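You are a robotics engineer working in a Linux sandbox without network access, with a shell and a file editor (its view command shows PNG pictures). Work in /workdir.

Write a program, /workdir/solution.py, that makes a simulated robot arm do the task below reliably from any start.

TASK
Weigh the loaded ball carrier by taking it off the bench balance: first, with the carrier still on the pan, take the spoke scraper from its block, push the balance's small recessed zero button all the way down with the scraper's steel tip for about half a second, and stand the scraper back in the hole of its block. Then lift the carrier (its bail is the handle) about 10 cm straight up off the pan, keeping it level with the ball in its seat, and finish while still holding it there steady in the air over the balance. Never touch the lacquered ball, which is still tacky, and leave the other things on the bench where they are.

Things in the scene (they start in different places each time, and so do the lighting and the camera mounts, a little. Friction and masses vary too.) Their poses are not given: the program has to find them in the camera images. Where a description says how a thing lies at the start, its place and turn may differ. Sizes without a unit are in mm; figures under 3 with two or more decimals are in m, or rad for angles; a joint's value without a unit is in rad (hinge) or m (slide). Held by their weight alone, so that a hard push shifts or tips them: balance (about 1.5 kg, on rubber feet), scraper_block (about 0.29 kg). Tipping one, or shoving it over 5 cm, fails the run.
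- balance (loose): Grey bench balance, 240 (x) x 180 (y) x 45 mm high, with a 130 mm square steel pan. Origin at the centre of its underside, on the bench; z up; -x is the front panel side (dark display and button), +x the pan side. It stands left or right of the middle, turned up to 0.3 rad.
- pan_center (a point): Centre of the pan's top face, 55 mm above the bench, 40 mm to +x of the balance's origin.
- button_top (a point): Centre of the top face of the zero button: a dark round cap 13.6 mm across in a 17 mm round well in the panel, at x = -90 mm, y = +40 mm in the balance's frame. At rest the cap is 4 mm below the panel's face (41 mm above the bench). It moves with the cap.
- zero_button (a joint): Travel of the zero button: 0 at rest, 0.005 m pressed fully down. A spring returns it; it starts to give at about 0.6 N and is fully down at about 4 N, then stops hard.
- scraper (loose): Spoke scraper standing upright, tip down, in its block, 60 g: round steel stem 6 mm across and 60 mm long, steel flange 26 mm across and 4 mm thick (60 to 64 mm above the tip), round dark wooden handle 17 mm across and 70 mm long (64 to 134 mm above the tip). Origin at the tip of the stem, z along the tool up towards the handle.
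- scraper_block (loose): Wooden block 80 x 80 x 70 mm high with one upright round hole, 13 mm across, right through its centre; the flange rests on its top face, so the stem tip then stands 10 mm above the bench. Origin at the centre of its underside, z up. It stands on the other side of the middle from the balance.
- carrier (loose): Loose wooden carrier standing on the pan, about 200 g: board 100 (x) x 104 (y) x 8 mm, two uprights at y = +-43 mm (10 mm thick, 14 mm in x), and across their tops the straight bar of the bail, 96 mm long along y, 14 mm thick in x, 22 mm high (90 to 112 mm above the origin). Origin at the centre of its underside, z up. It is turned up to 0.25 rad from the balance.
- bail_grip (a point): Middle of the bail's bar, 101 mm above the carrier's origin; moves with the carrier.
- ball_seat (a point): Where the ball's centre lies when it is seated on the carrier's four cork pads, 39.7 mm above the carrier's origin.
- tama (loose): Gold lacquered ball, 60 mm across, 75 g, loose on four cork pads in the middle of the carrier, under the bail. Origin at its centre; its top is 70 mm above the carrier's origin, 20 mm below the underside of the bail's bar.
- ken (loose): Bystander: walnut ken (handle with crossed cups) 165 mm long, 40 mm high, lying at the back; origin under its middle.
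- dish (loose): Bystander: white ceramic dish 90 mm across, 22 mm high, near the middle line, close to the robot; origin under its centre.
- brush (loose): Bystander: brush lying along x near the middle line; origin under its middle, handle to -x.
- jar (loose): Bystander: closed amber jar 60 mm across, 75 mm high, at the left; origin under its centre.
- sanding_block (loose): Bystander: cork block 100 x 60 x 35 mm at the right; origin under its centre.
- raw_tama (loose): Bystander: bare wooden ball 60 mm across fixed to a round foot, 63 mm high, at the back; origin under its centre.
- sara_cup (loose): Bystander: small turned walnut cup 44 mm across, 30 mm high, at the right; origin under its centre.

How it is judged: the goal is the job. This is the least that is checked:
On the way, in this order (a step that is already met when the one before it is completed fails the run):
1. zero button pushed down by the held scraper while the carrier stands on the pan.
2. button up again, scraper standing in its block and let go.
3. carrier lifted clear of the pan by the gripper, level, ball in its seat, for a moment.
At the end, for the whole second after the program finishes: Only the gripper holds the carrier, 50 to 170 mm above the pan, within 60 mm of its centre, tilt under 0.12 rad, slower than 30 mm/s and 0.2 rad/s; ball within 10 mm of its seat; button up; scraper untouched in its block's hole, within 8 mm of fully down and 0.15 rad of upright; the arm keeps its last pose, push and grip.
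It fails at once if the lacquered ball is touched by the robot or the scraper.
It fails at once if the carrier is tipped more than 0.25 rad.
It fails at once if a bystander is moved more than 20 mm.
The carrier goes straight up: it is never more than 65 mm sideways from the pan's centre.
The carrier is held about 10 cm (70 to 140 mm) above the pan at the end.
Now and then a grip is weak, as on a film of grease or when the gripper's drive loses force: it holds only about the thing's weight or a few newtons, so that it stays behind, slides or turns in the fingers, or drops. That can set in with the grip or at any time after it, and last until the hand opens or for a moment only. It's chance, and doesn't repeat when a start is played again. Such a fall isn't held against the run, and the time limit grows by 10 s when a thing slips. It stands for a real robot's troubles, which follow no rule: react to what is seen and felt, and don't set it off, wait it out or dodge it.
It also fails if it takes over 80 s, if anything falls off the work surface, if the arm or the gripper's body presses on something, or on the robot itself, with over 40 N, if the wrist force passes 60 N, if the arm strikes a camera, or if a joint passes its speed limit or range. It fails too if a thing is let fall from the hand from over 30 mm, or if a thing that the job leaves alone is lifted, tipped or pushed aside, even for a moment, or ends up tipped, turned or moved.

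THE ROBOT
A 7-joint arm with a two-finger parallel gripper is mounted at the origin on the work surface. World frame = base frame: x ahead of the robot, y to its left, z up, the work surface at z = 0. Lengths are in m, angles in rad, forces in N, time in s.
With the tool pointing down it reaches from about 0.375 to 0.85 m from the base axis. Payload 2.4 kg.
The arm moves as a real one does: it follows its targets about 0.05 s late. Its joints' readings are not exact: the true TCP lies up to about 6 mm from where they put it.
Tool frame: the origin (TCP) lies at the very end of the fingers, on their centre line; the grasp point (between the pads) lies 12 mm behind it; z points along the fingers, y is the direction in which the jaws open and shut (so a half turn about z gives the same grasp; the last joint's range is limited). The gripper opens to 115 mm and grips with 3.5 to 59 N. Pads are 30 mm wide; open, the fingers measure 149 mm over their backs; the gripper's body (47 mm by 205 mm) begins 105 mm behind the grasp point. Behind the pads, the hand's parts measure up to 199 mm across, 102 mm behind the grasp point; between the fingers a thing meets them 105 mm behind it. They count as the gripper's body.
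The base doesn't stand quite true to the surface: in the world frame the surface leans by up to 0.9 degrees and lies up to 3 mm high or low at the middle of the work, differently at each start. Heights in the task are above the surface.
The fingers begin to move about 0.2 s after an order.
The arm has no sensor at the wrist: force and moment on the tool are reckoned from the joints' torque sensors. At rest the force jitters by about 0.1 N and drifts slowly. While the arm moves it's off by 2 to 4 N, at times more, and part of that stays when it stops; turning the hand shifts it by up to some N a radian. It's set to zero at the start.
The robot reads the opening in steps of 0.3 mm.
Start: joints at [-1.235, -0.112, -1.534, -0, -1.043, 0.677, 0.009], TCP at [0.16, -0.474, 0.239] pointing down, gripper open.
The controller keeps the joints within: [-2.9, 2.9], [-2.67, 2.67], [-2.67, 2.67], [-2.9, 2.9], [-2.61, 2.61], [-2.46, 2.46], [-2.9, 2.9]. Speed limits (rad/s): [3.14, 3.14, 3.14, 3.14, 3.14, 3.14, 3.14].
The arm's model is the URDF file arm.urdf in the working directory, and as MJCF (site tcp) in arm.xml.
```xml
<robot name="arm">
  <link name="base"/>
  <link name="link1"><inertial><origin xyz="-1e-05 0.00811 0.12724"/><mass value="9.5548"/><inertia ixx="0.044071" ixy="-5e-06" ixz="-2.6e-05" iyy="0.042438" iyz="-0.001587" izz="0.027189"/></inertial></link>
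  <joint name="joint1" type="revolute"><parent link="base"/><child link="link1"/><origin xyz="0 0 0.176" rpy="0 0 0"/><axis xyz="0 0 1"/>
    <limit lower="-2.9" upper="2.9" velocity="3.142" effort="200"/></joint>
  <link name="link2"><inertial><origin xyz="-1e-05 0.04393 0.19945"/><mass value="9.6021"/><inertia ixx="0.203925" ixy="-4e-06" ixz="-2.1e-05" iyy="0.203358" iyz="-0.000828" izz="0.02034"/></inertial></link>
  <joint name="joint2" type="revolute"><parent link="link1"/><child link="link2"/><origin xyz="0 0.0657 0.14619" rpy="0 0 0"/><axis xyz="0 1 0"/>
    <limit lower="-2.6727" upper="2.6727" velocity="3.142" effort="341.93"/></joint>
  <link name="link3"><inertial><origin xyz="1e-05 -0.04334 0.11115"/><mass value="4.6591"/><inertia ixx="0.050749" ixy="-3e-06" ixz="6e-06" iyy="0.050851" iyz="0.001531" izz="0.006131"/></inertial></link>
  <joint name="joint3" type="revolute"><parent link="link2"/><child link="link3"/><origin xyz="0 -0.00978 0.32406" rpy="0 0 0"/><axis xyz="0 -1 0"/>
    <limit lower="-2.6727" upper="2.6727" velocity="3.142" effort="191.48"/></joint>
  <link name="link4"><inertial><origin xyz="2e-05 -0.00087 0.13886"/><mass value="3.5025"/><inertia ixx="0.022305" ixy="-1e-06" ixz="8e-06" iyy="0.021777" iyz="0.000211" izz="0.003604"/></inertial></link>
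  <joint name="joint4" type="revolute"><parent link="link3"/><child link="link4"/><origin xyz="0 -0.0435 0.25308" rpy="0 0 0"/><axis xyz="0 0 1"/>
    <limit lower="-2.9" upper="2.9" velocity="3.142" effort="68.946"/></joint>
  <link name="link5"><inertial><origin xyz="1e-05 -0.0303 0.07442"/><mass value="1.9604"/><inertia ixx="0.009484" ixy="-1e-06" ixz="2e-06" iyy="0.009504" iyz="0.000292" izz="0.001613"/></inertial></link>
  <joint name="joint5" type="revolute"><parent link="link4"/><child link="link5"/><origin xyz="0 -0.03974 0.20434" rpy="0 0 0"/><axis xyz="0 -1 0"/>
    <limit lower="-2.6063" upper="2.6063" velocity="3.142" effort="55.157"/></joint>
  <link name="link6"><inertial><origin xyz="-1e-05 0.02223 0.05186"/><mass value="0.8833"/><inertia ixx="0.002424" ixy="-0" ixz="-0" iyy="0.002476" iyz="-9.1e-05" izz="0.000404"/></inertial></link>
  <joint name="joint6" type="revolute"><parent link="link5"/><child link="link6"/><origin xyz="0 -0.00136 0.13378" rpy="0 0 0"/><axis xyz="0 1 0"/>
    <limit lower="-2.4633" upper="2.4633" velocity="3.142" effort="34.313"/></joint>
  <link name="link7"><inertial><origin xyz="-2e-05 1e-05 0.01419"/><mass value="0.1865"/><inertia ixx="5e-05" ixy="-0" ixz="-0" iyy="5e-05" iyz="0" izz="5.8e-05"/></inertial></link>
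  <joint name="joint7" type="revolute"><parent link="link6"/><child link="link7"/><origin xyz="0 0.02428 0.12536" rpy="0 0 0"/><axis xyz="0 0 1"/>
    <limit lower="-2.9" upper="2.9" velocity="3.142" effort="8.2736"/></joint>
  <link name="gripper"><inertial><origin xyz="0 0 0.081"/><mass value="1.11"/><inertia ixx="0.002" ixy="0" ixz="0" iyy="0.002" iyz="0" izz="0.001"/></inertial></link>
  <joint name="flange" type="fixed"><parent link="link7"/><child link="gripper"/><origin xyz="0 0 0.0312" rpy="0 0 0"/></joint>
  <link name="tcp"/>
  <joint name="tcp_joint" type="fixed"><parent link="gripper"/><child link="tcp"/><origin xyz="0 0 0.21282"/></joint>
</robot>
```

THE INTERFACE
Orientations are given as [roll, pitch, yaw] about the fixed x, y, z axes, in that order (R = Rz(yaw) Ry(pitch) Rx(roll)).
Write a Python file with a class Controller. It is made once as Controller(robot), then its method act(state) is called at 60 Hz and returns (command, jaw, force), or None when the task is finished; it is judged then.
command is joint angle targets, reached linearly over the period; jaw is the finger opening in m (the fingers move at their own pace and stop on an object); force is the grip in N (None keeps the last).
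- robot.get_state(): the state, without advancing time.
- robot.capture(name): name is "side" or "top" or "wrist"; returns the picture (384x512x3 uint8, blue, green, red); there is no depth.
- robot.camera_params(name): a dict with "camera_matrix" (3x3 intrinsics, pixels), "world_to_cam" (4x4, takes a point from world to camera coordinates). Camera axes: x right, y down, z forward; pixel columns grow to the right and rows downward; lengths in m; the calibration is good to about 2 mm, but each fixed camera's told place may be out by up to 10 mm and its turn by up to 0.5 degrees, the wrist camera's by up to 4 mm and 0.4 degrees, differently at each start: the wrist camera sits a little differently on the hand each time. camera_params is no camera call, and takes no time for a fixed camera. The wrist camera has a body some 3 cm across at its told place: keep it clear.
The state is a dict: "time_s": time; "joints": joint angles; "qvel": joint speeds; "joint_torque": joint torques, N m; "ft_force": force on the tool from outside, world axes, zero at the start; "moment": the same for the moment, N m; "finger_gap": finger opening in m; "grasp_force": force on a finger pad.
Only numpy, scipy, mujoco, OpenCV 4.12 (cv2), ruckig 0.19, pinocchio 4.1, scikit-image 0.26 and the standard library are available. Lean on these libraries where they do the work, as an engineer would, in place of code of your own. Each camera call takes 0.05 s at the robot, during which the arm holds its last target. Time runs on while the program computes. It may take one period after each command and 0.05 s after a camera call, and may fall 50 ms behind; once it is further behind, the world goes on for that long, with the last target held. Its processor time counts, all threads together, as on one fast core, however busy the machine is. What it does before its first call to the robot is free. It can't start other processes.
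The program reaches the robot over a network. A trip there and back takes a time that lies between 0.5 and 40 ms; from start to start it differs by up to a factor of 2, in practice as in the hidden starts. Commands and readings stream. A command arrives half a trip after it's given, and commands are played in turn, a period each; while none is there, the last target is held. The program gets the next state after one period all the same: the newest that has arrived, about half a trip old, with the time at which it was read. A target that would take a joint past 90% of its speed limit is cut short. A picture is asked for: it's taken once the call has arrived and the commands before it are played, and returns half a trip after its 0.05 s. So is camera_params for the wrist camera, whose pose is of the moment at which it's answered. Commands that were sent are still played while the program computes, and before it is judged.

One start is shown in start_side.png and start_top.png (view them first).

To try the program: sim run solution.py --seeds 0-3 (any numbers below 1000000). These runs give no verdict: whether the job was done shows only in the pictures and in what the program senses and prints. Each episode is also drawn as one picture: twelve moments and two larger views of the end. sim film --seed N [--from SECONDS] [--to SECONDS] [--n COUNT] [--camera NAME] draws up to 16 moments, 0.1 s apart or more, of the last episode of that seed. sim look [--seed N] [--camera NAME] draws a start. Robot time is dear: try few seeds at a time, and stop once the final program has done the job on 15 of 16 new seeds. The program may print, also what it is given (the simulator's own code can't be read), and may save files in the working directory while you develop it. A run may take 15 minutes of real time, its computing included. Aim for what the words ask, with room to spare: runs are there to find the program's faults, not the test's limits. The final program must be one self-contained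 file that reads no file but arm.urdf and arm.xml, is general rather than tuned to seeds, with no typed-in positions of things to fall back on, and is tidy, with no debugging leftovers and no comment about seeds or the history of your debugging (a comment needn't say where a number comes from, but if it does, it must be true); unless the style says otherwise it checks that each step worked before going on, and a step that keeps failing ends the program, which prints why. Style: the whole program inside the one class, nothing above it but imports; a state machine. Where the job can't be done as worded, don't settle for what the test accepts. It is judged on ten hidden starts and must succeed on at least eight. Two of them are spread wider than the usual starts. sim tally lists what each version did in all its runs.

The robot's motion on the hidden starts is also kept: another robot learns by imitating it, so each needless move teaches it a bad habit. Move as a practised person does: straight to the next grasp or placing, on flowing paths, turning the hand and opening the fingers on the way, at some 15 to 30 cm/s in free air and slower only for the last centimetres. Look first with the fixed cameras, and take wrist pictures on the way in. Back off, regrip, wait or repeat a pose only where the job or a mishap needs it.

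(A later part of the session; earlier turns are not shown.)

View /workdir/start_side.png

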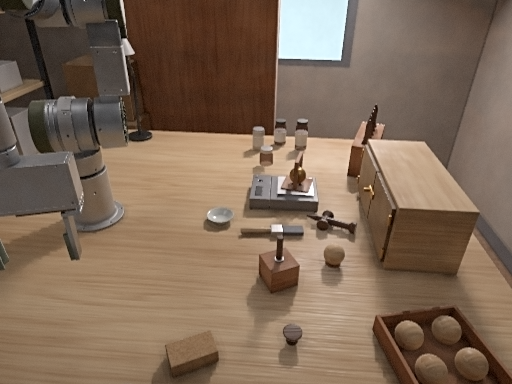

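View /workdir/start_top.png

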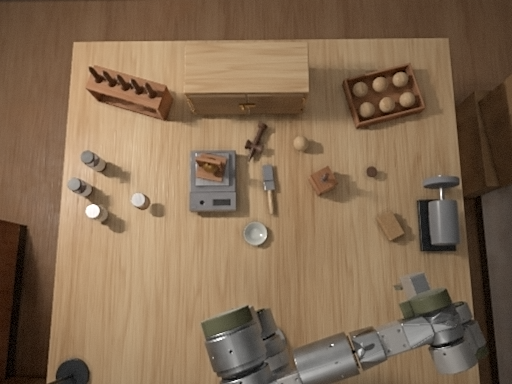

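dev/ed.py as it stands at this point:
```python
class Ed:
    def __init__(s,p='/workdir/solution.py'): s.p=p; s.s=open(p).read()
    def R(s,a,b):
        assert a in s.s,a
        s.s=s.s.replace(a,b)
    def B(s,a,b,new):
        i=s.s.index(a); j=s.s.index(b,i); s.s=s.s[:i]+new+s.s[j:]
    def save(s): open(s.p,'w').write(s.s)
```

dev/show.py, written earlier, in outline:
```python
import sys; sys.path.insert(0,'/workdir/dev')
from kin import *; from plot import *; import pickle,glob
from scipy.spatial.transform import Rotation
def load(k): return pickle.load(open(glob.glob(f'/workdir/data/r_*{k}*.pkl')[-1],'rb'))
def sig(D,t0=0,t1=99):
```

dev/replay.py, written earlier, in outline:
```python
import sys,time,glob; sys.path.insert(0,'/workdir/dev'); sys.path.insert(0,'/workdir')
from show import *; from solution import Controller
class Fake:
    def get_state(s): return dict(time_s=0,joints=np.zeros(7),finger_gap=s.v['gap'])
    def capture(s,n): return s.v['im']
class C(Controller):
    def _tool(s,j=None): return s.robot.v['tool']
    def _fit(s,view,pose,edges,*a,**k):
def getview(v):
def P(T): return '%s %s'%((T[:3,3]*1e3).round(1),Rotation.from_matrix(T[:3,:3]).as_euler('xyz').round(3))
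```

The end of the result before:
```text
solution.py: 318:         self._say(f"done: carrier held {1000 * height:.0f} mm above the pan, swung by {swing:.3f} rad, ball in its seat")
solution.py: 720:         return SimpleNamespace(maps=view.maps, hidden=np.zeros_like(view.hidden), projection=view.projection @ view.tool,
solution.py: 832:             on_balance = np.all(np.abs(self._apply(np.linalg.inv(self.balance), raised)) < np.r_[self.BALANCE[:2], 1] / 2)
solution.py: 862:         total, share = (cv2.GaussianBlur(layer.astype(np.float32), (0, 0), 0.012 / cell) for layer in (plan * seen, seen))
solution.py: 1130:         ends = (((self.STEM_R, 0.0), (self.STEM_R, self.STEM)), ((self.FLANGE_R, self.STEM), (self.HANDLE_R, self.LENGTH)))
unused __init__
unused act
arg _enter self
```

```bash
cd /workdir && python3 - <<'E'
import sys; sys.path.insert(0,'dev')
from ed import Ed
e=Ed()
e.R('''f"done: carrier held {1000 * height:.0f} mm above the pan, swung by {swing:.3f} rad, ball in its seat"''','''f"done: carrier held {1000 * height:.0f} mm above the pan, swung by {swing:.3f} rad, ball seated"''')
e.R('''        return SimpleNamespace(maps=view.maps, hidden=np.zeros_like(view.hidden), projection=view.projection @ view.tool,
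                               eye=self._apply(np.linalg.inv(view.tool), view.eye))''','''        return SimpleNamespace(maps=view.maps, hidden=np.zeros_like(view.hidden),
                               projection=view.projection @ view.tool,
                               eye=self._apply(np.linalg.inv(view.tool), view.eye))''')
e.R('''            on_balance = np.all(np.abs(self._apply(np.linalg.inv(self.balance), raised)) < np.r_[self.BALANCE[:2], 1] / 2)
''','''            local = self._apply(np.linalg.inv(self.balance), raised)
            on_balance = np.all(2 * np.abs(local[:2]) < self.BALANCE[:2])
''')
e.R('''        total, share = (cv2.GaussianBlur(layer.astype(np.float32), (0, 0), 0.012 / cell) for layer in (plan * seen, seen))
''','''        total, share = (cv2.GaussianBlur(layer.astype(np.float32), (0, 0), 0.012 / cell)
                        for layer in (plan * seen, seen))
''')
e.R('''        ends = (((self.STEM_R, 0.0), (self.STEM_R, self.STEM)), ((self.FLANGE_R, self.STEM), (self.HANDLE_R, self.LENGTH)))
''','''        ends = (((self.STEM_R, 0.0), (self.STEM_R, self.STEM)),
                ((self.FLANGE_R, self.STEM), (self.HANDLE_R, self.LENGTH)))
''')
e.R('''    def _enter(self, state):
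''','''    @staticmethod
    def _enter(state):
''')
e.save()
E
awk 'length>120' solution.py; sim run dev/f_flip.py --seeds 14; sim run dev/f_drop2.py --seeds 14
```

```text
seed 14: ran (27.42 s, 0.05 s of it while the program computed)
  peaks (forces smoothed over 0.04 s; joint_speed as a share of its limit): {'wrist_N': 11.37, 'joint_speed': 0.2}
  printed:
    7.0 s: the grip on the scraper gave way
    14.8 s: balance zeroed, the tip 6.6 mm down the well and 1.3 mm off centre
    19.8 s: scraper back in its block
    26.0 s: done: carrier held 99 mm above the pan, swung by 0.008 rad, ball seated
    /workdir/data/r_851_652_19464.pkl _reach_scraper@0.2 _grip_scraper@4.5 _reach_scraper@7.0 _grip_scraper@7.9 _reach_button@10.6 _press_button@12.9 _reach_block@14.8 _stand_scraper@17.7 _reach_bail@19.8 _grip_bail@22.8 _lift_carrier@24.3 _hold_carrier@25.5 None@26.0
seed 14 drawn, picture: /workdir/pics/film_35_14.png
1 run
seed 14: ran (42.93 s, 0.83 s of it while the program computed)
  peaks (forces smoothed over 0.04 s; joint_speed as a share of its limit): {'wrist_N': 11.38, 'joint_speed': 0.57}
  printed:
    10.8 s: balance zeroed, the tip 9.8 mm down the well and 0.9 mm off centre
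    13.4 s: the scraper slipped out of the fingers
    28.1 s: the scraper did not enter the hole
    41.5 s: done: carrier held 98 mm above the pan, swung by 0.010 rad, ball seated
    /workdir/data/r_851_652_19525.pkl _reach_scraper@0.2 _grip_scraper@3.8 _reach_button@6.5 _press_button@8.8 _reach_block@10.8 _find_fallen_scraper@13.4 _grip_fallen_scraper@16.1 _reach_block@25.4 _stand_scraper@26.2 _stand_scraper@28.1 _reach_scraper@30.6 _reach_bail@36.0 _grip_bail@38.4 _lift_carrier@39.8 _hold_carrier@41.1 None@41.5
seed 14 drawn, picture: /workdir/pics/film_36_14.png
1 run
```

```bash
cd /workdir && python3 - <<'E'
import sys; sys.path.insert(0,'dev')
from show import *
cv2.imwrite('/tmp/s.png',np.vstack([sig(load('19464'),4,12),sig(load('19093'),3,13)]))
D=load('19093'); print([(round(l[0]['time_s'],1),round(l[0]['grasp_force'],1)) for l in D['log'] if 36.3<l[0]['time_s']<37.8][::5])
E
```

View /tmp/s.png

```text
[(36.3, 0.0), (36.4, 0.0), (36.5, 0.0), (36.6, 0.0), (36.6, 0.0), (36.7, 0.0), (36.8, 0.0), (36.9, 0.0), (37.0, 0.1), (37.1, 35.0), (37.2, 2.7), (37.3, 1.6), (37.4, 1.6), (37.5, 1.6), (37.6, 0.0), (37.6, 0.0), (37.7, 0.0)]
```

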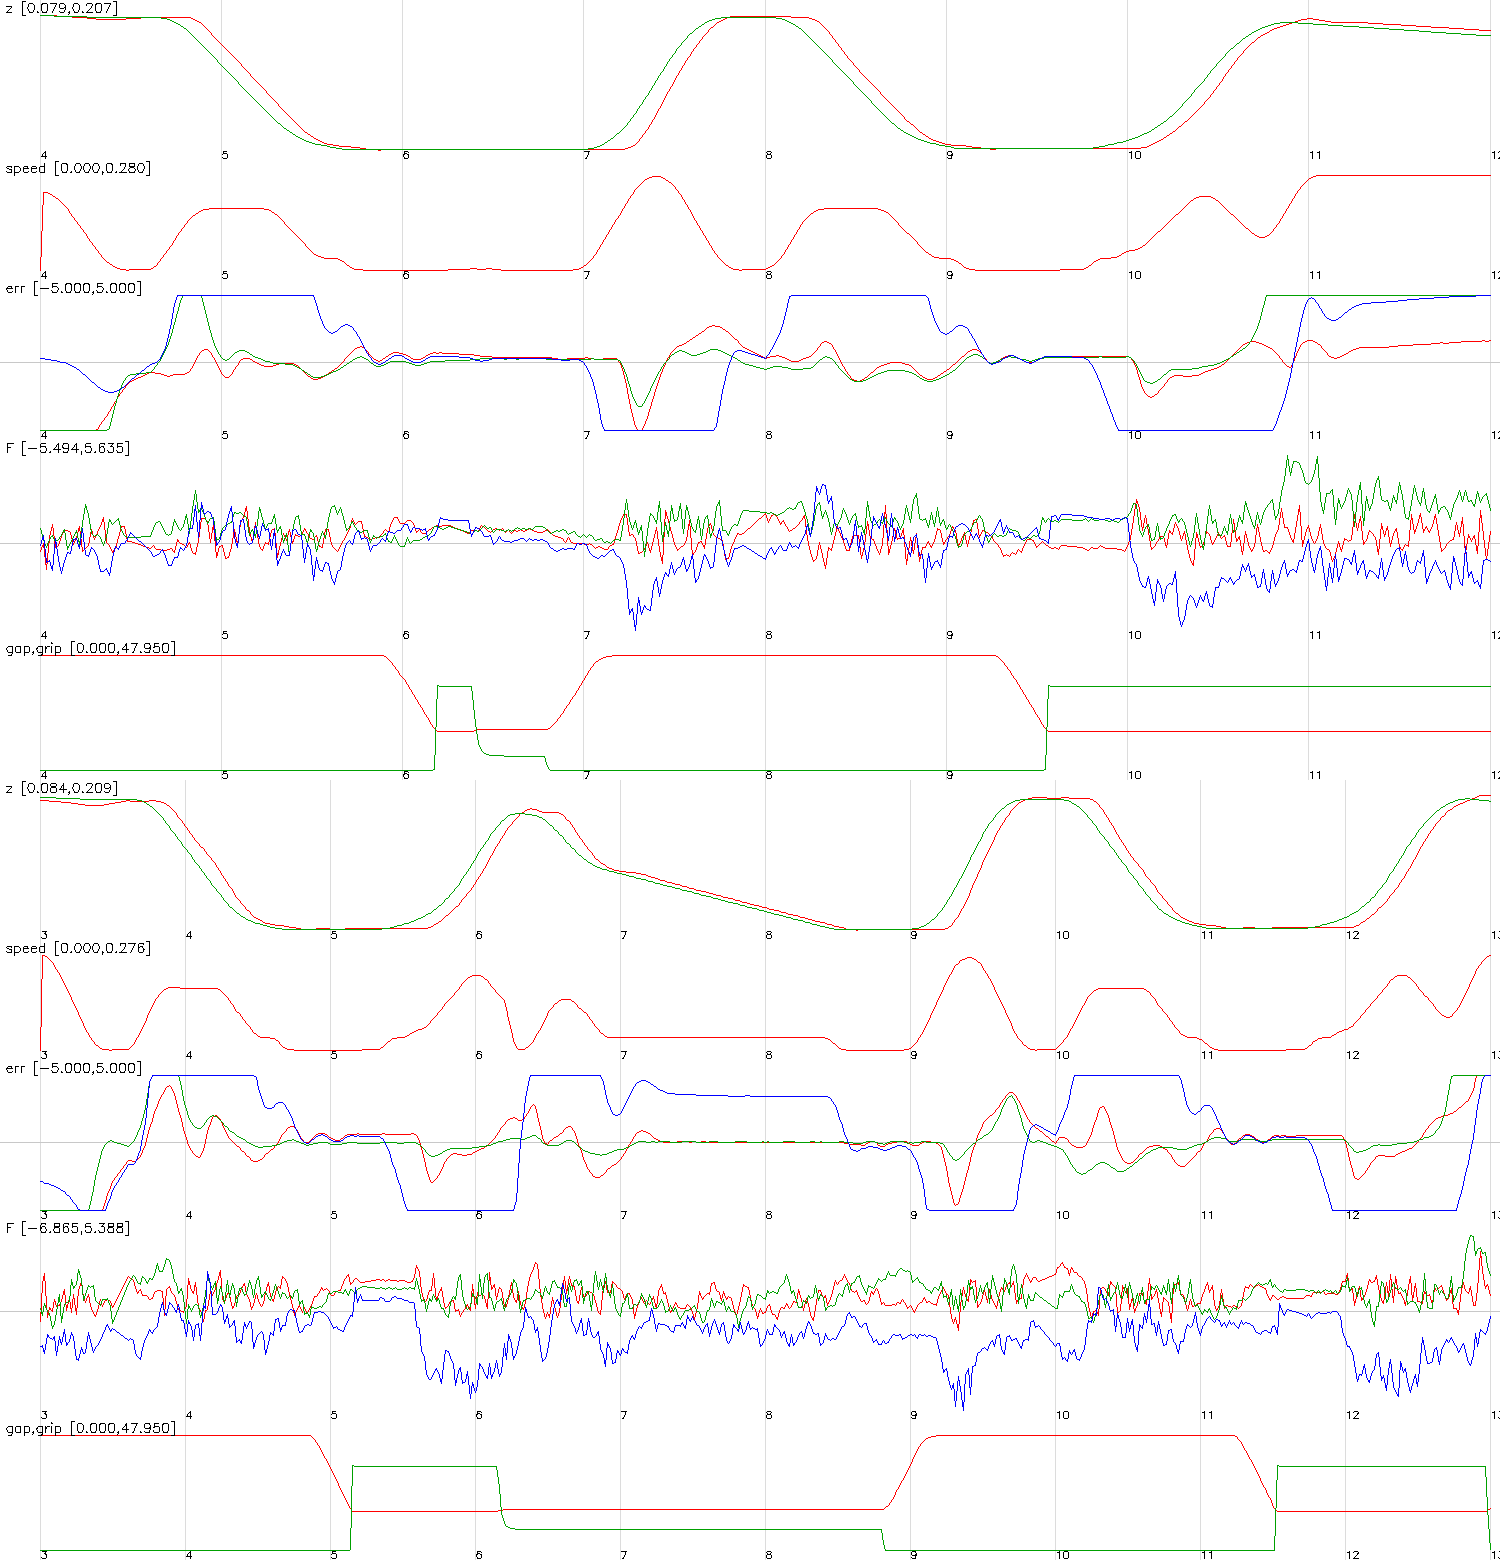

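```bash
cd /workdir && sim run solution.py --seeds 200-203
```

```text
seed 200: ran (22.7 s)
  peaks (forces smoothed over 0.04 s; joint_speed as a share of its limit): {'wrist_N': 9.53, 'joint_speed': 0.26}
  printed:
    10.1 s: balance zeroed, the tip 11.3 mm down the well and 0.7 mm off centre
    15.4 s: scraper back in its block
    21.3 s: done: carrier held 100 mm above the pan, swung by 0.006 rad, ball seated
seed 201: ran (20.48 s)
  peaks (forces smoothed over 0.04 s; joint_speed as a share of its limit): {'wrist_N': 8.98, 'joint_speed': 0.25}
  printed:
    8.9 s: balance zeroed, the tip 10.3 mm down the well and 0.2 mm off centre
    13.6 s: scraper back in its block
    19.1 s: done: carrier held 98 mm above the pan, swung by 0.007 rad, ball seated
seed 202: ran (21.47 s, 0.07 s of it while the program computed)
  peaks (forces smoothed over 0.04 s; joint_speed as a share of its limit): {'wrist_N': 14.44, 'joint_speed': 0.24}
  printed:
    7.1 s: the scraper has shifted in the fingers
    9.2 s: balance zeroed, the tip 8.8 mm down the well and 0.6 mm off centre
    14.2 s: scraper back in its block
    20.1 s: done: carrier held 98 mm above the pan, swung by 0.008 rad, ball seated
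seed 203: ran (21.88 s)
  peaks (forces smoothed over 0.04 s; joint_speed as a share of its limit): {'wrist_N': 10.94, 'joint_speed': 0.26}
  printed:
    9.8 s: balance zeroed, the tip 12.1 mm down the well and 0.5 mm off centre
    14.8 s: scraper back in its block
    20.5 s: done: carrier held 99 mm above the pan, swung by 0.007 rad, ball seated
seed 200 drawn, picture: /workdir/pics/film_40_200.png
seed 201 drawn, picture: /workdir/pics/film_40_201.png
seed 202 drawn, picture: /workdir/pics/film_40_202.png
seed 203 drawn, picture: /workdir/pics/film_40_203.png
4 run
```

View /workdir/pics/film_40_202.png

```bash
cd /workdir && sim run solution.py --seeds 204-207
```

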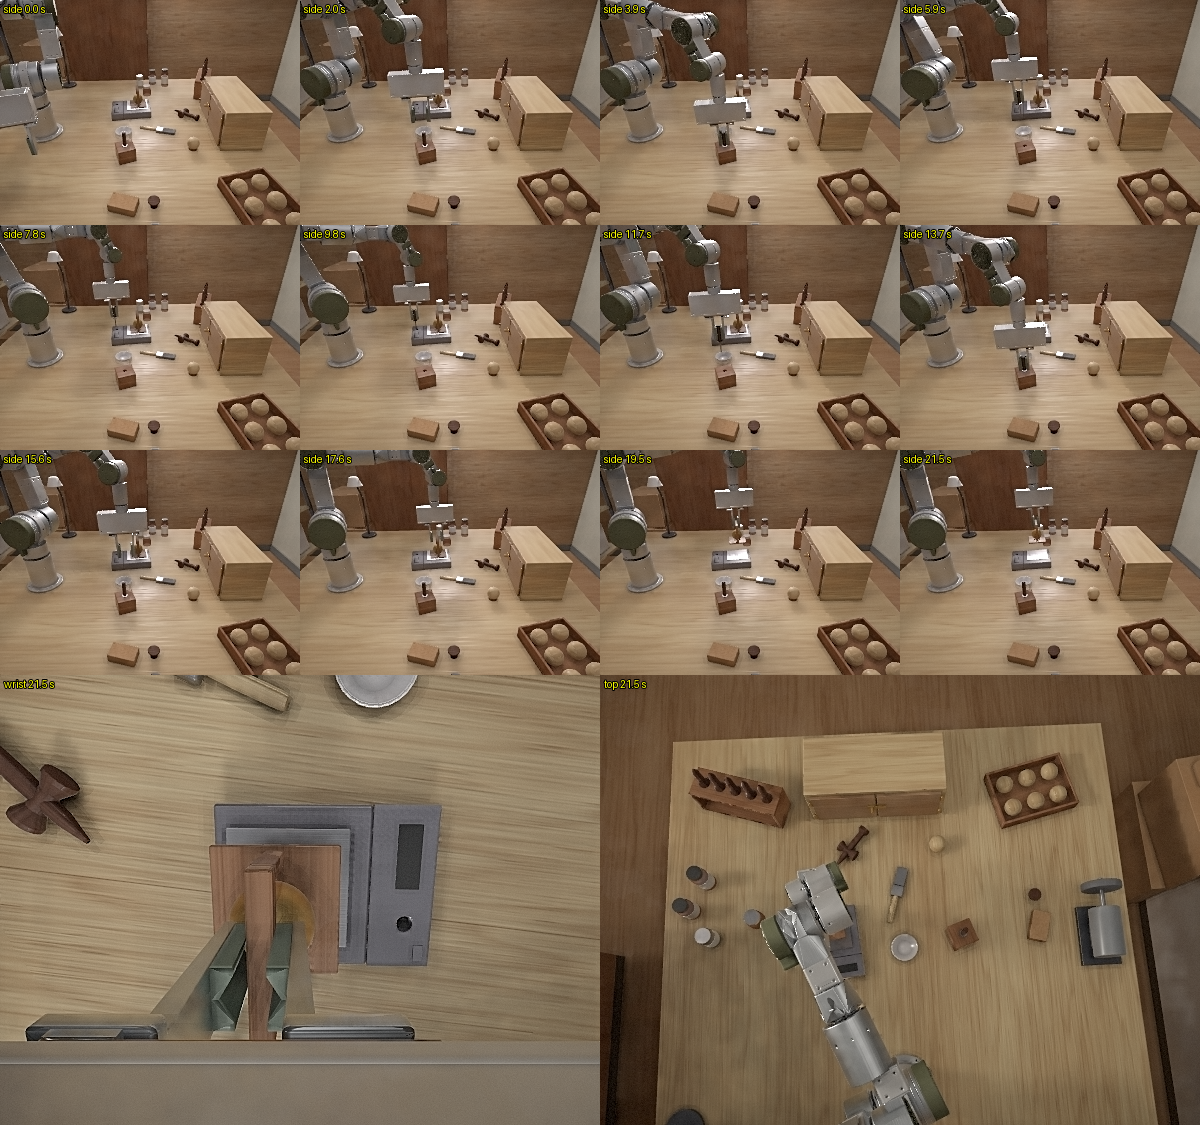

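```text
seed 204: ran (23.87 s, 0.22 s of it while the program computed)
  peaks (forces smoothed over 0.04 s; joint_speed as a share of its limit): {'wrist_N': 19.64, 'joint_speed': 0.26}
  printed:
    10.1 s: the scraper has shifted in the fingers
    10.1 s: balance zeroed, the tip 5.7 mm down the well and 2.7 mm off centre
    14.8 s: the scraper did not enter the hole
    16.5 s: scraper back in its block
    22.5 s: done: carrier held 98 mm above the pan, swung by 0.010 rad, ball seated
seed 205: ran (22.42 s, 0.05 s of it while the program computed)
  peaks (forces smoothed over 0.04 s; joint_speed as a share of its limit): {'wrist_N': 7.99, 'joint_speed': 0.26}
  printed:
    9.7 s: balance zeroed, the tip 9.5 mm down the well and 0.7 mm off centre
    15.0 s: scraper back in its block
    21.0 s: done: carrier held 100 mm above the pan, swung by 0.007 rad, ball seated
seed 206: ran (22.86 s)
  peaks (forces smoothed over 0.04 s; joint_speed as a share of its limit): {'wrist_N': 8.06, 'joint_speed': 0.25}
  printed:
    10.2 s: balance zeroed, the tip 11.7 mm down the well and 0.4 mm off centre
    15.5 s: scraper back in its block
    21.5 s: done: carrier held 100 mm above the pan, swung by 0.004 rad, ball seated
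seed 207: ran (20.48 s, 0.06 s of it while the program computed)
  peaks (forces smoothed over 0.04 s; joint_speed as a share of its limit): {'wrist_N': 16.78, 'joint_speed': 0.23}
  printed:
    7.3 s: the scraper has shifted in the fingers
    9.2 s: balance zeroed, the tip 6.4 mm down the well and 1.1 mm off centre
    13.8 s: scraper back in its block
    19.1 s: done: carrier held 97 mm above the pan, swung by 0.010 rad, ball seated
seed 204 drawn, picture: /workdir/pics/film_44_204.png
seed 205 drawn, picture: /workdir/pics/film_44_205.png
seed 206 drawn, picture: /workdir/pics/film_44_206.png
seed 207 drawn, picture: /workdir/pics/film_44_207.png
4 run
```

```bash
cd /workdir && sim film --seed 204 --from 7.8 --to 15.3 --n 16 --camera wrist; sim film --seed 207 --from 3.5 --to 9.5 --n 12 --camera wrist
```

```text
picture: /workdir/pics/part_2_204.png
picture: /workdir/pics/part_3_207.png
```

View /workdir/pics/part_2_204.png

View /workdir/pics/part_3_207.png

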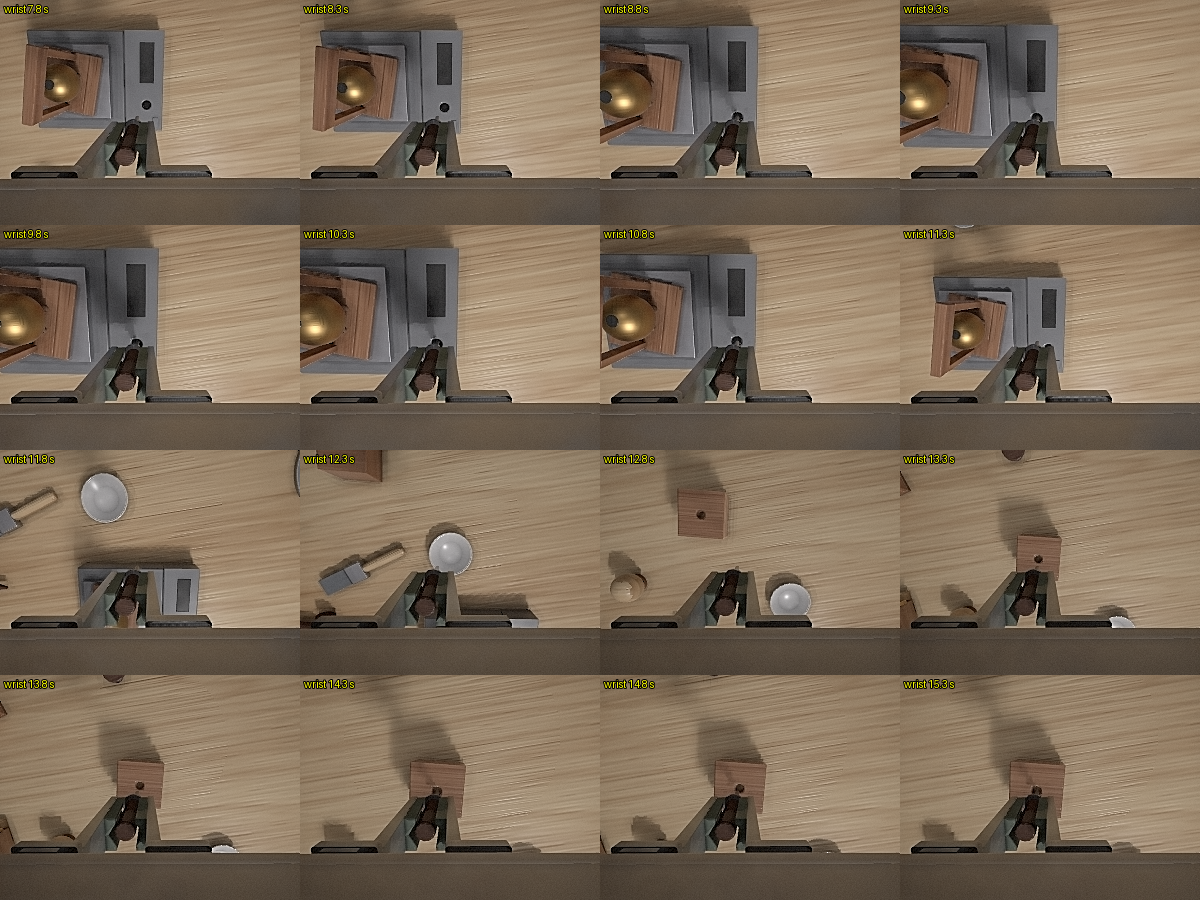

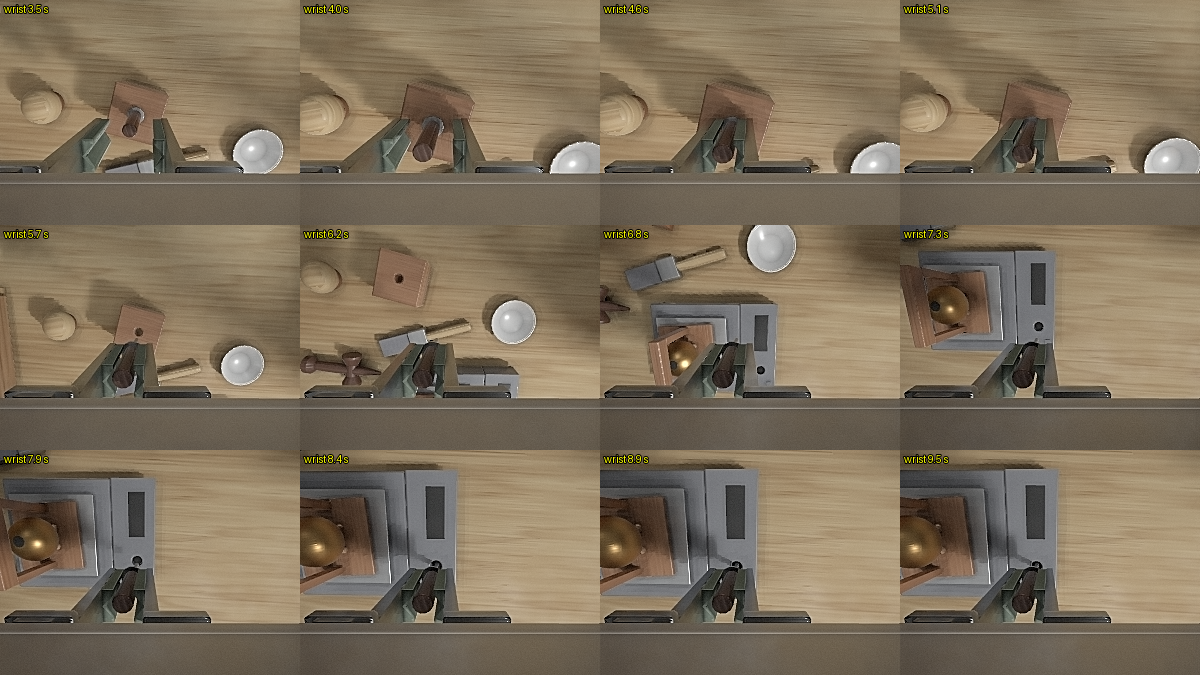

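```bash
cd /workdir && sim run dev/wrap.py --seeds 204 | grep -v drawn;  sim run dev/wrap.py --seeds 207| grep -v drawn
```

```text
seed 204: ran (22.72 s, 0.11 s of it while the program computed)
  peaks (forces smoothed over 0.04 s; joint_speed as a share of its limit): {'wrist_N': 10.17, 'joint_speed': 0.26}
  printed:
    10.0 s: balance zeroed, the tip 12.0 mm down the well and 0.6 mm off centre
    15.3 s: scraper back in its block
    21.3 s: done: carrier held 98 mm above the pan, swung by 0.010 rad, ball seated
    /workdir/data/r_821_121_19671.pkl _reach_scraper@0.2 _grip_scraper@2.5 _reach_button@5.3 _press_button@7.8 _reach_block@10.0 _stand_scraper@13.2 _reach_bail@15.3 _grip_bail@18.1 _lift_carrier@19.6 _hold_carrier@20.9 None@21.3
1 run
seed 207: ran (20.89 s, 0.22 s of it while the program computed)
  peaks (forces smoothed over 0.04 s; joint_speed as a share of its limit): {'wrist_N': 19.2, 'joint_speed': 0.23}
  printed:
    9.6 s: the scraper has shifted in the fingers
    9.6 s: balance zeroed, the tip 6.0 mm down the well and 0.8 mm off centre
    14.2 s: scraper back in its block
    19.4 s: done: carrier held 97 mm above the pan, swung by 0.013 rad, ball seated
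    /workdir/data/r_840_624_19700.pkl _reach_scraper@0.3 _grip_scraper@2.9 _reach_button@5.6 _press_button@7.4 _reach_block@9.6 _stand_scraper@12.1 _reach_bail@14.2 _grip_bail@16.3 _lift_carrier@17.8 _hold_carrier@19.0 None@19.4
1 run
```

```bash
cd /workdir && python3 - <<'E'
import sys; sys.path.insert(0,'dev')
from show import *
Ds=[load(k) for k in('19671','19700','19168')]
o=[]
for D in Ds:
    sel=[i for i,v in enumerate(D['views']) if any('_scraper' in f[0] and f[0].startswith('_fit') for f in v['fits'])][:4]
    for v in D['views']: v['fits']=[f for f in v['fits'] if f[0].startswith('_fit') and '_scraper' in f[0]]
    o.append(views(D,box=(195,180,100,130),k=5,n=4,sel=sel))
cv2.imwrite('/tmp/v.png',np.vstack(o)); cv2.imwrite('/tmp/s.png',sig(Ds[1],3,15))
E
```

View /tmp/v.png

View /tmp/s.png

```text
3 4.3 _grip_scraper _fit_gripped_scraper [-0.   0.5 74.3] [-3.14   0.003  0.   ] 0.62
4 7.8 _reach_button _fit_hanging_scraper [-0.2  0.4 74.3] [-3.139  0.001  0.   ] 0.58
5 10.0 _press_button _fit_hanging_scraper [-0.3  0.5 74.3] [-3.139 -0.002  0.   ] 0.46
6 13.2 _reach_block _fit_hanging_scraper [-0.1  0.4 74.3] [-3.139  0.003  0.   ] 0.84
3 4.6 _grip_scraper _fit_gripped_scraper [ 0.1  0.3 73.2] [-3.14  -0.002 -0.   ] 0.62
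4 7.4 _reach_button _fit_hanging_scraper [ 0.   0.4 73.2] [-3.14  -0.003 -0.   ] 0.58
5 9.6 _press_button _fit_hanging_scraper [-0.8  0.2 67.6] [-3.14  0.01  0.  ] 0.85
6 12.1 _reach_block _fit_hanging_scraper [-0.7  0.2 67.6] [-3.14   0.013  0.   ] 0.74
4 8.6 _grip_scraper _fit_gripped_scraper [ 2.2  0.1 73.7] [-3.141 -0.001 -0.   ] 0.46
5 11.8 _reach_button _fit_hanging_scraper [-0.8  0.1 65.6] [ 3.139  0.006 -0.   ] 0.68
6 13.7 _press_button _fit_hanging_scraper [-0.8  0.1 65.6] [ 3.139  0.006 -0.   ] 0.85
7 16.7 _reach_block _fit_hanging_scraper [-0.6  0.1 65.6] [ 3.138  0.007 -0.   ] 0.74
```

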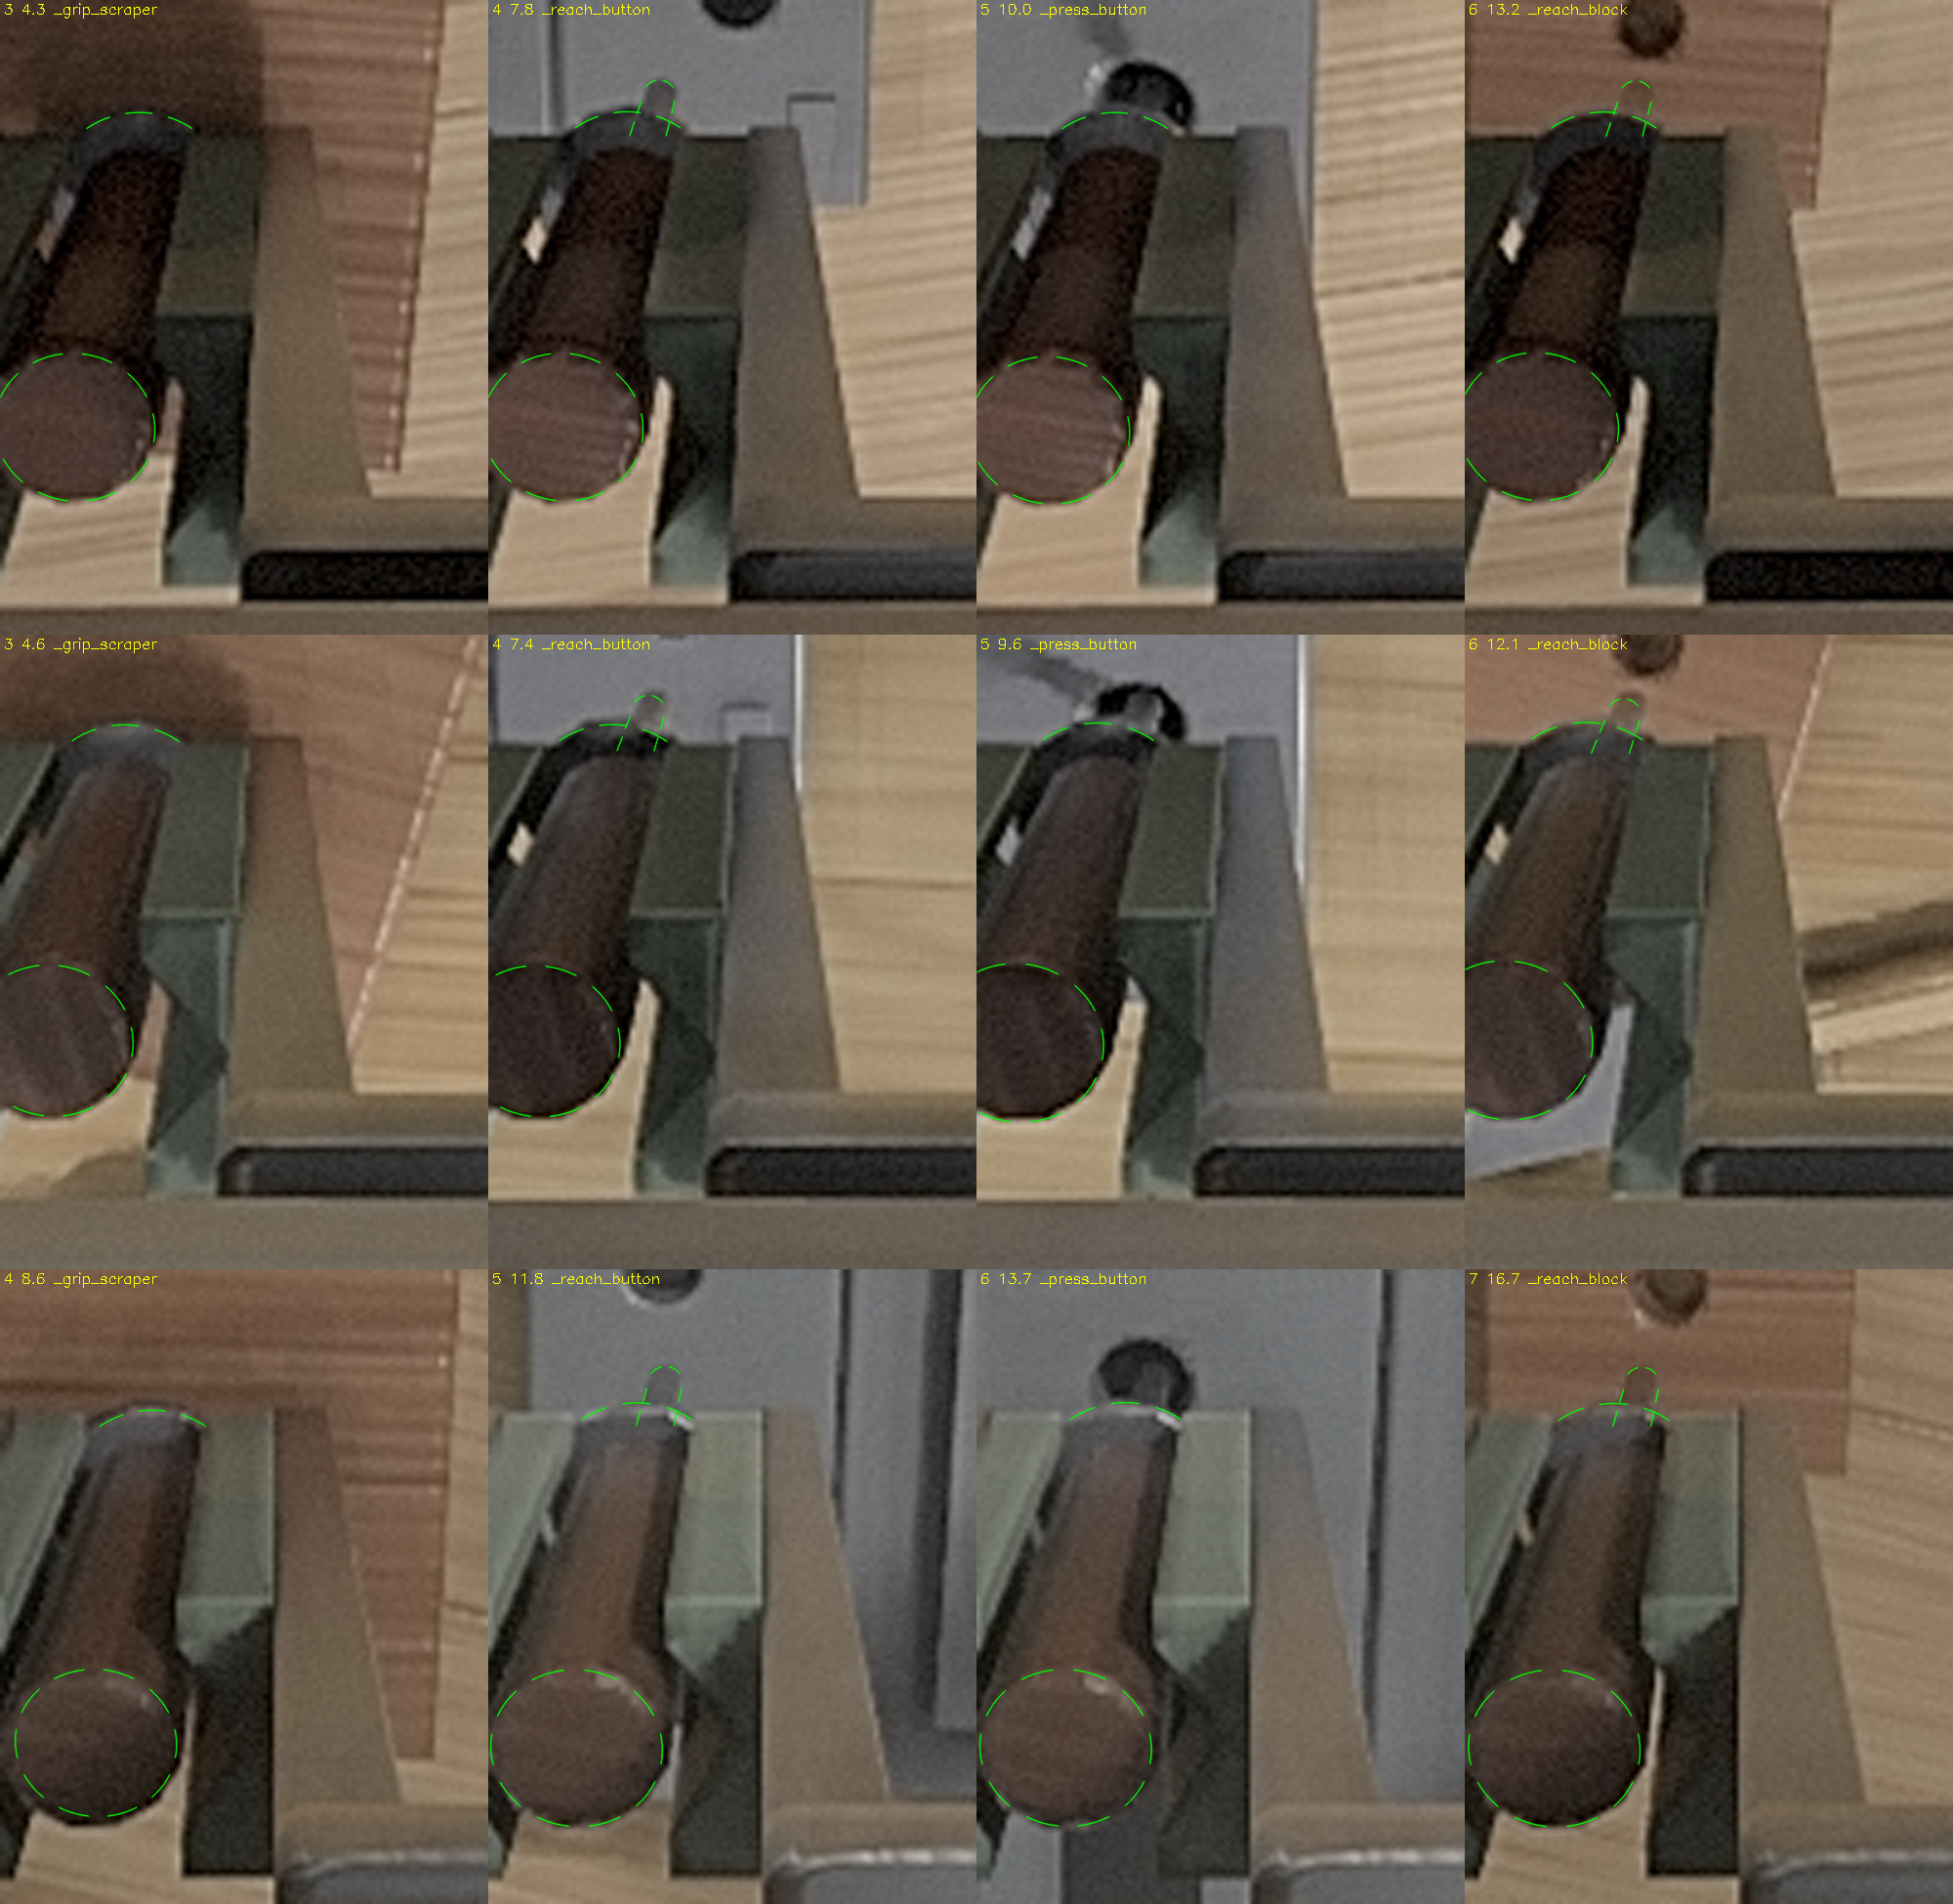

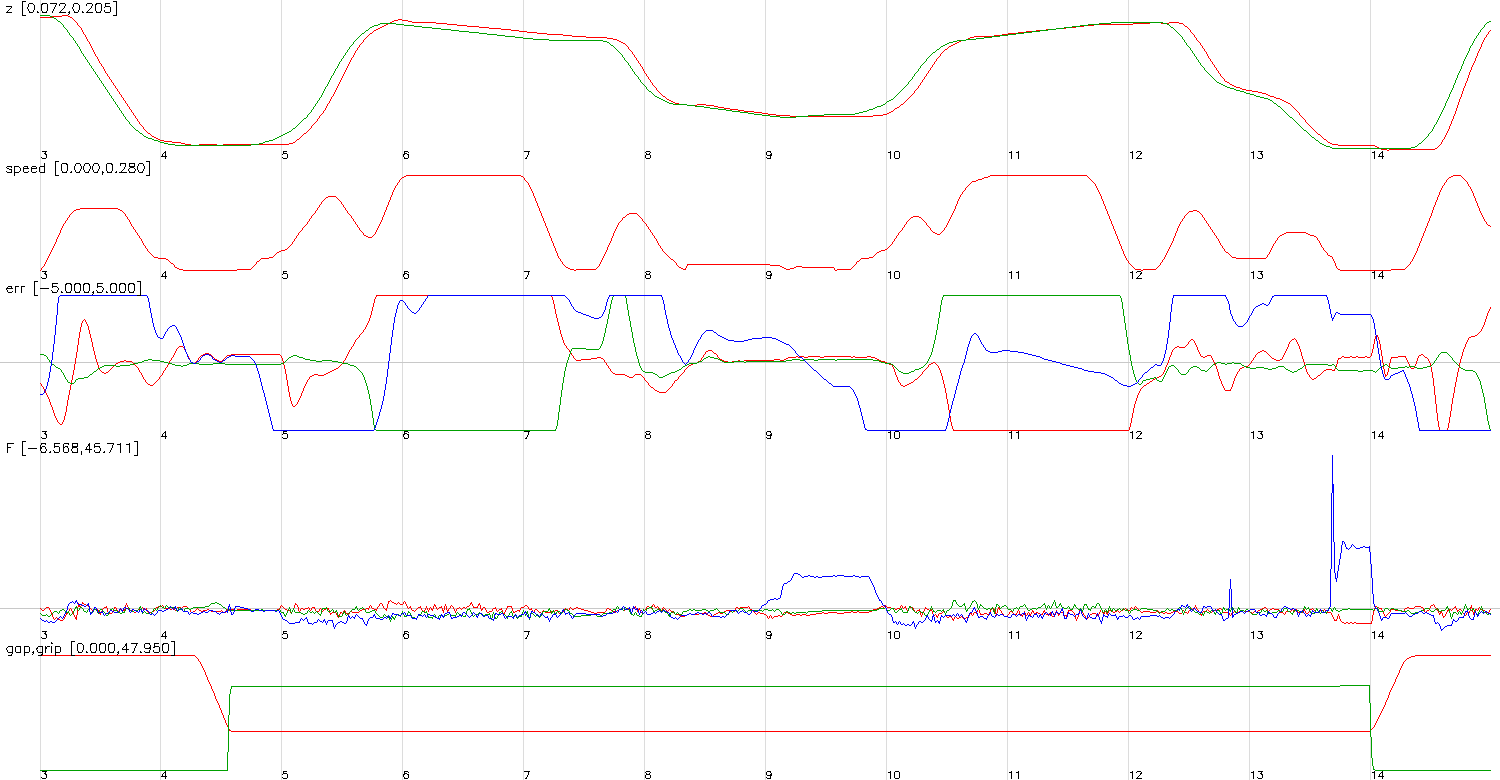

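```bash
cd /workdir && cat > /tmp/f.py <<'E'
import sys; sys.path.insert(0,'/workdir/dev')
from replay import *
import glob
for f in sorted(glob.glob('/workdir/data/r_*.pkl'),key=lambda f:f[-9:]):
    D=pickle.load(open(f,'rb')); ev=D['events']; L=D['log']; names=[e[1] for e in ev]
    if '_press_button' not in names: continue
    i=names.index('_press_button'); t0,t1=ev[i][0],ev[i+1][0]
    if names[i-2]!='_grip_scraper': continue
    Z=lambda a,b:min(fk(l[0]['joints'])[2,3] for l in L if a<=l[0]['time_s']<=b)
    zp=Z(t0,t1); zg=Z(ev[i-2][0]+.3,ev[i-1][0])
    bal=[T for v in D['views'] if v['state']=='_reach_button' for nm,T,_,_ in v['fits'] if nm=='_fit_balance'][-1]
    out=[]
    for v in D['views']:
        if v['tool'] is None or not (ev[i-2][0]+.3<v['t']<t1+4) or v['state'] not in('_grip_scraper','_reach_button','_press_button','_reach_block'): continue
        c,w=getview(v); l=c._from_tool(w); reaches=np.arange(.063,.1,.0003)
        _,fl,end=c._score_parts(l,np.array([0.]),reaches); r=reaches[(fl+end).argmax()]
        T,sh=c._fit(l,c._turned(0,r,0),np.concatenate(c._hanging_parts()[1:]),(1e-4,.0004,.002,.002,1e-4,1e-4),(1,.3,0),reaches=(2,2))
        if v['state']=='_grip_scraper': a=[T_[0,3] for nm,T_,_,_ in v['fits'] if 'grip' in nm]; r0=zg-c.scraper[2,3]
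        out.append('%.1f/%.2f'%(T[2,3]*1e3,sh))
    rim=c._apply(bal,c.BUTTON)[2]
    print(f[-17:-4],'from block %.1f'%(r0*1e3),'from press %.1f'%(1e3*(zp-rim+.009)),'aside',np.round(np.array(a)*1e3,1),out,'mingrip',round(min(l[0]['grasp_force'] for l in L if ev[i-1][0]<l[0]['time_s']<t1)))
E
python3 /tmp/f.py
```

```text
358_943_16966 from block 73.9 from press 72.5 aside [] ['69.6/0.62', '69.3/0.62', '68.7/0.62', '69.2/0.62'] mingrip 25
989_660_16970 from block 73.9 from press 76.5 aside [] ['75.5/0.92', '75.6/0.92', '75.8/0.77', '75.5/0.92'] mingrip 25
739_832_16972 from block 73.9 from press 74.0 aside [] ['73.6/0.77', '73.9/0.92', '73.6/0.85', '73.8/0.85'] mingrip 25
643_841_17605 from block 73.9 from press 69.8 aside [] ['75.3/0.62', '75.2/0.54', '75.6/0.62'] mingrip 35
670_867_17605 from block 73.9 from press 73.4 aside [] ['77.0/0.77', '77.1/0.54', '76.9/0.85'] mingrip 35
772_922_17606 from block 73.9 from press 73.2 aside [] ['77.3/0.77', '77.3/0.77', '77.4/0.85'] mingrip 35
413_754_17607 from block 73.9 from press 82.4 aside [] ['80.8/0.85', '81.0/0.77', '80.2/0.85'] mingrip 4
245_999_18111 from block 73.9 from press 77.7 aside [] ['73.7/0.92', '74.2/0.46', '74.3/0.85'] mingrip 35
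027_700_18469 from block 73.9 from press 77.7 aside [-2.7] ['80.0/0.62', '80.0/0.85', '82.5/0.62'] mingrip 35
851_652_18475 from block 73.9 from press 72.9 aside [-0.2] ['73.9/0.69', '73.5/0.54', '74.0/0.62'] mingrip 35
655_914_18513 from block 73.9 from press 75.1 aside [-0.2] ['74.2/0.85', '74.3/0.85', '74.2/0.85', '74.2/0.85'] mingrip 35
168_676_18547 from block 73.9 from press 71.6 aside [-0.9] ['75.5/0.62', '75.5/0.69', '74.8/0.62', '75.4/0.77'] mingrip 35
332_840_18741 from block 74.0 from press 77.1 aside [0.5] ['74.1/0.77', '74.3/0.77', '74.1/0.69', '74.3/0.85'] mingrip 35
851_652_18764 from block 73.9 from press 72.9 aside [-0.2] ['73.9/0.69', '73.5/0.54', '74.0/0.69'] mingrip 35
068_648_18824 from block 73.9 from press 77.7 aside [-1.3] ['76.5/0.77', '76.3/1.00', '76.6/0.77', '76.4/0.92'] mingrip 35
088_994_19093 from block 73.9 from press 76.2 aside [0.4] ['73.6/0.77', '73.4/0.85', '73.6/1.00', '73.4/0.85'] mingrip 35
851_652_19129 from block 73.9 from press 72.9 aside [-0.2] ['73.9/0.69', '73.6/0.46', '74.0/0.62'] mingrip 35
851_652_19168 from block 73.9 from press 68.8 aside [2.2] ['68.1/0.62', '68.5/0.38', '68.8/0.62', '68.4/0.69'] mingrip 35
851_652_19464 from block 73.9 from press 77.6 aside [1.1] ['74.0/0.85', '74.0/0.85', '73.8/0.92', '73.9/0.77'] mingrip 35
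851_652_19525 from block 73.9 from press 72.6 aside [-0.2] ['73.6/0.77', '73.3/0.54', '73.7/0.69'] mingrip 35
821_121_19671 from block 74.0 from press 70.5 aside [-0.] ['75.0/0.62', '74.7/0.54', '74.0/0.54', '75.0/0.62'] mingrip 35
840_624_19700 from block 73.9 from press 71.0 aside [0.1] ['71.9/0.77', '72.1/0.77', '71.7/0.77', '71.8/0.69'] mingrip 35
```

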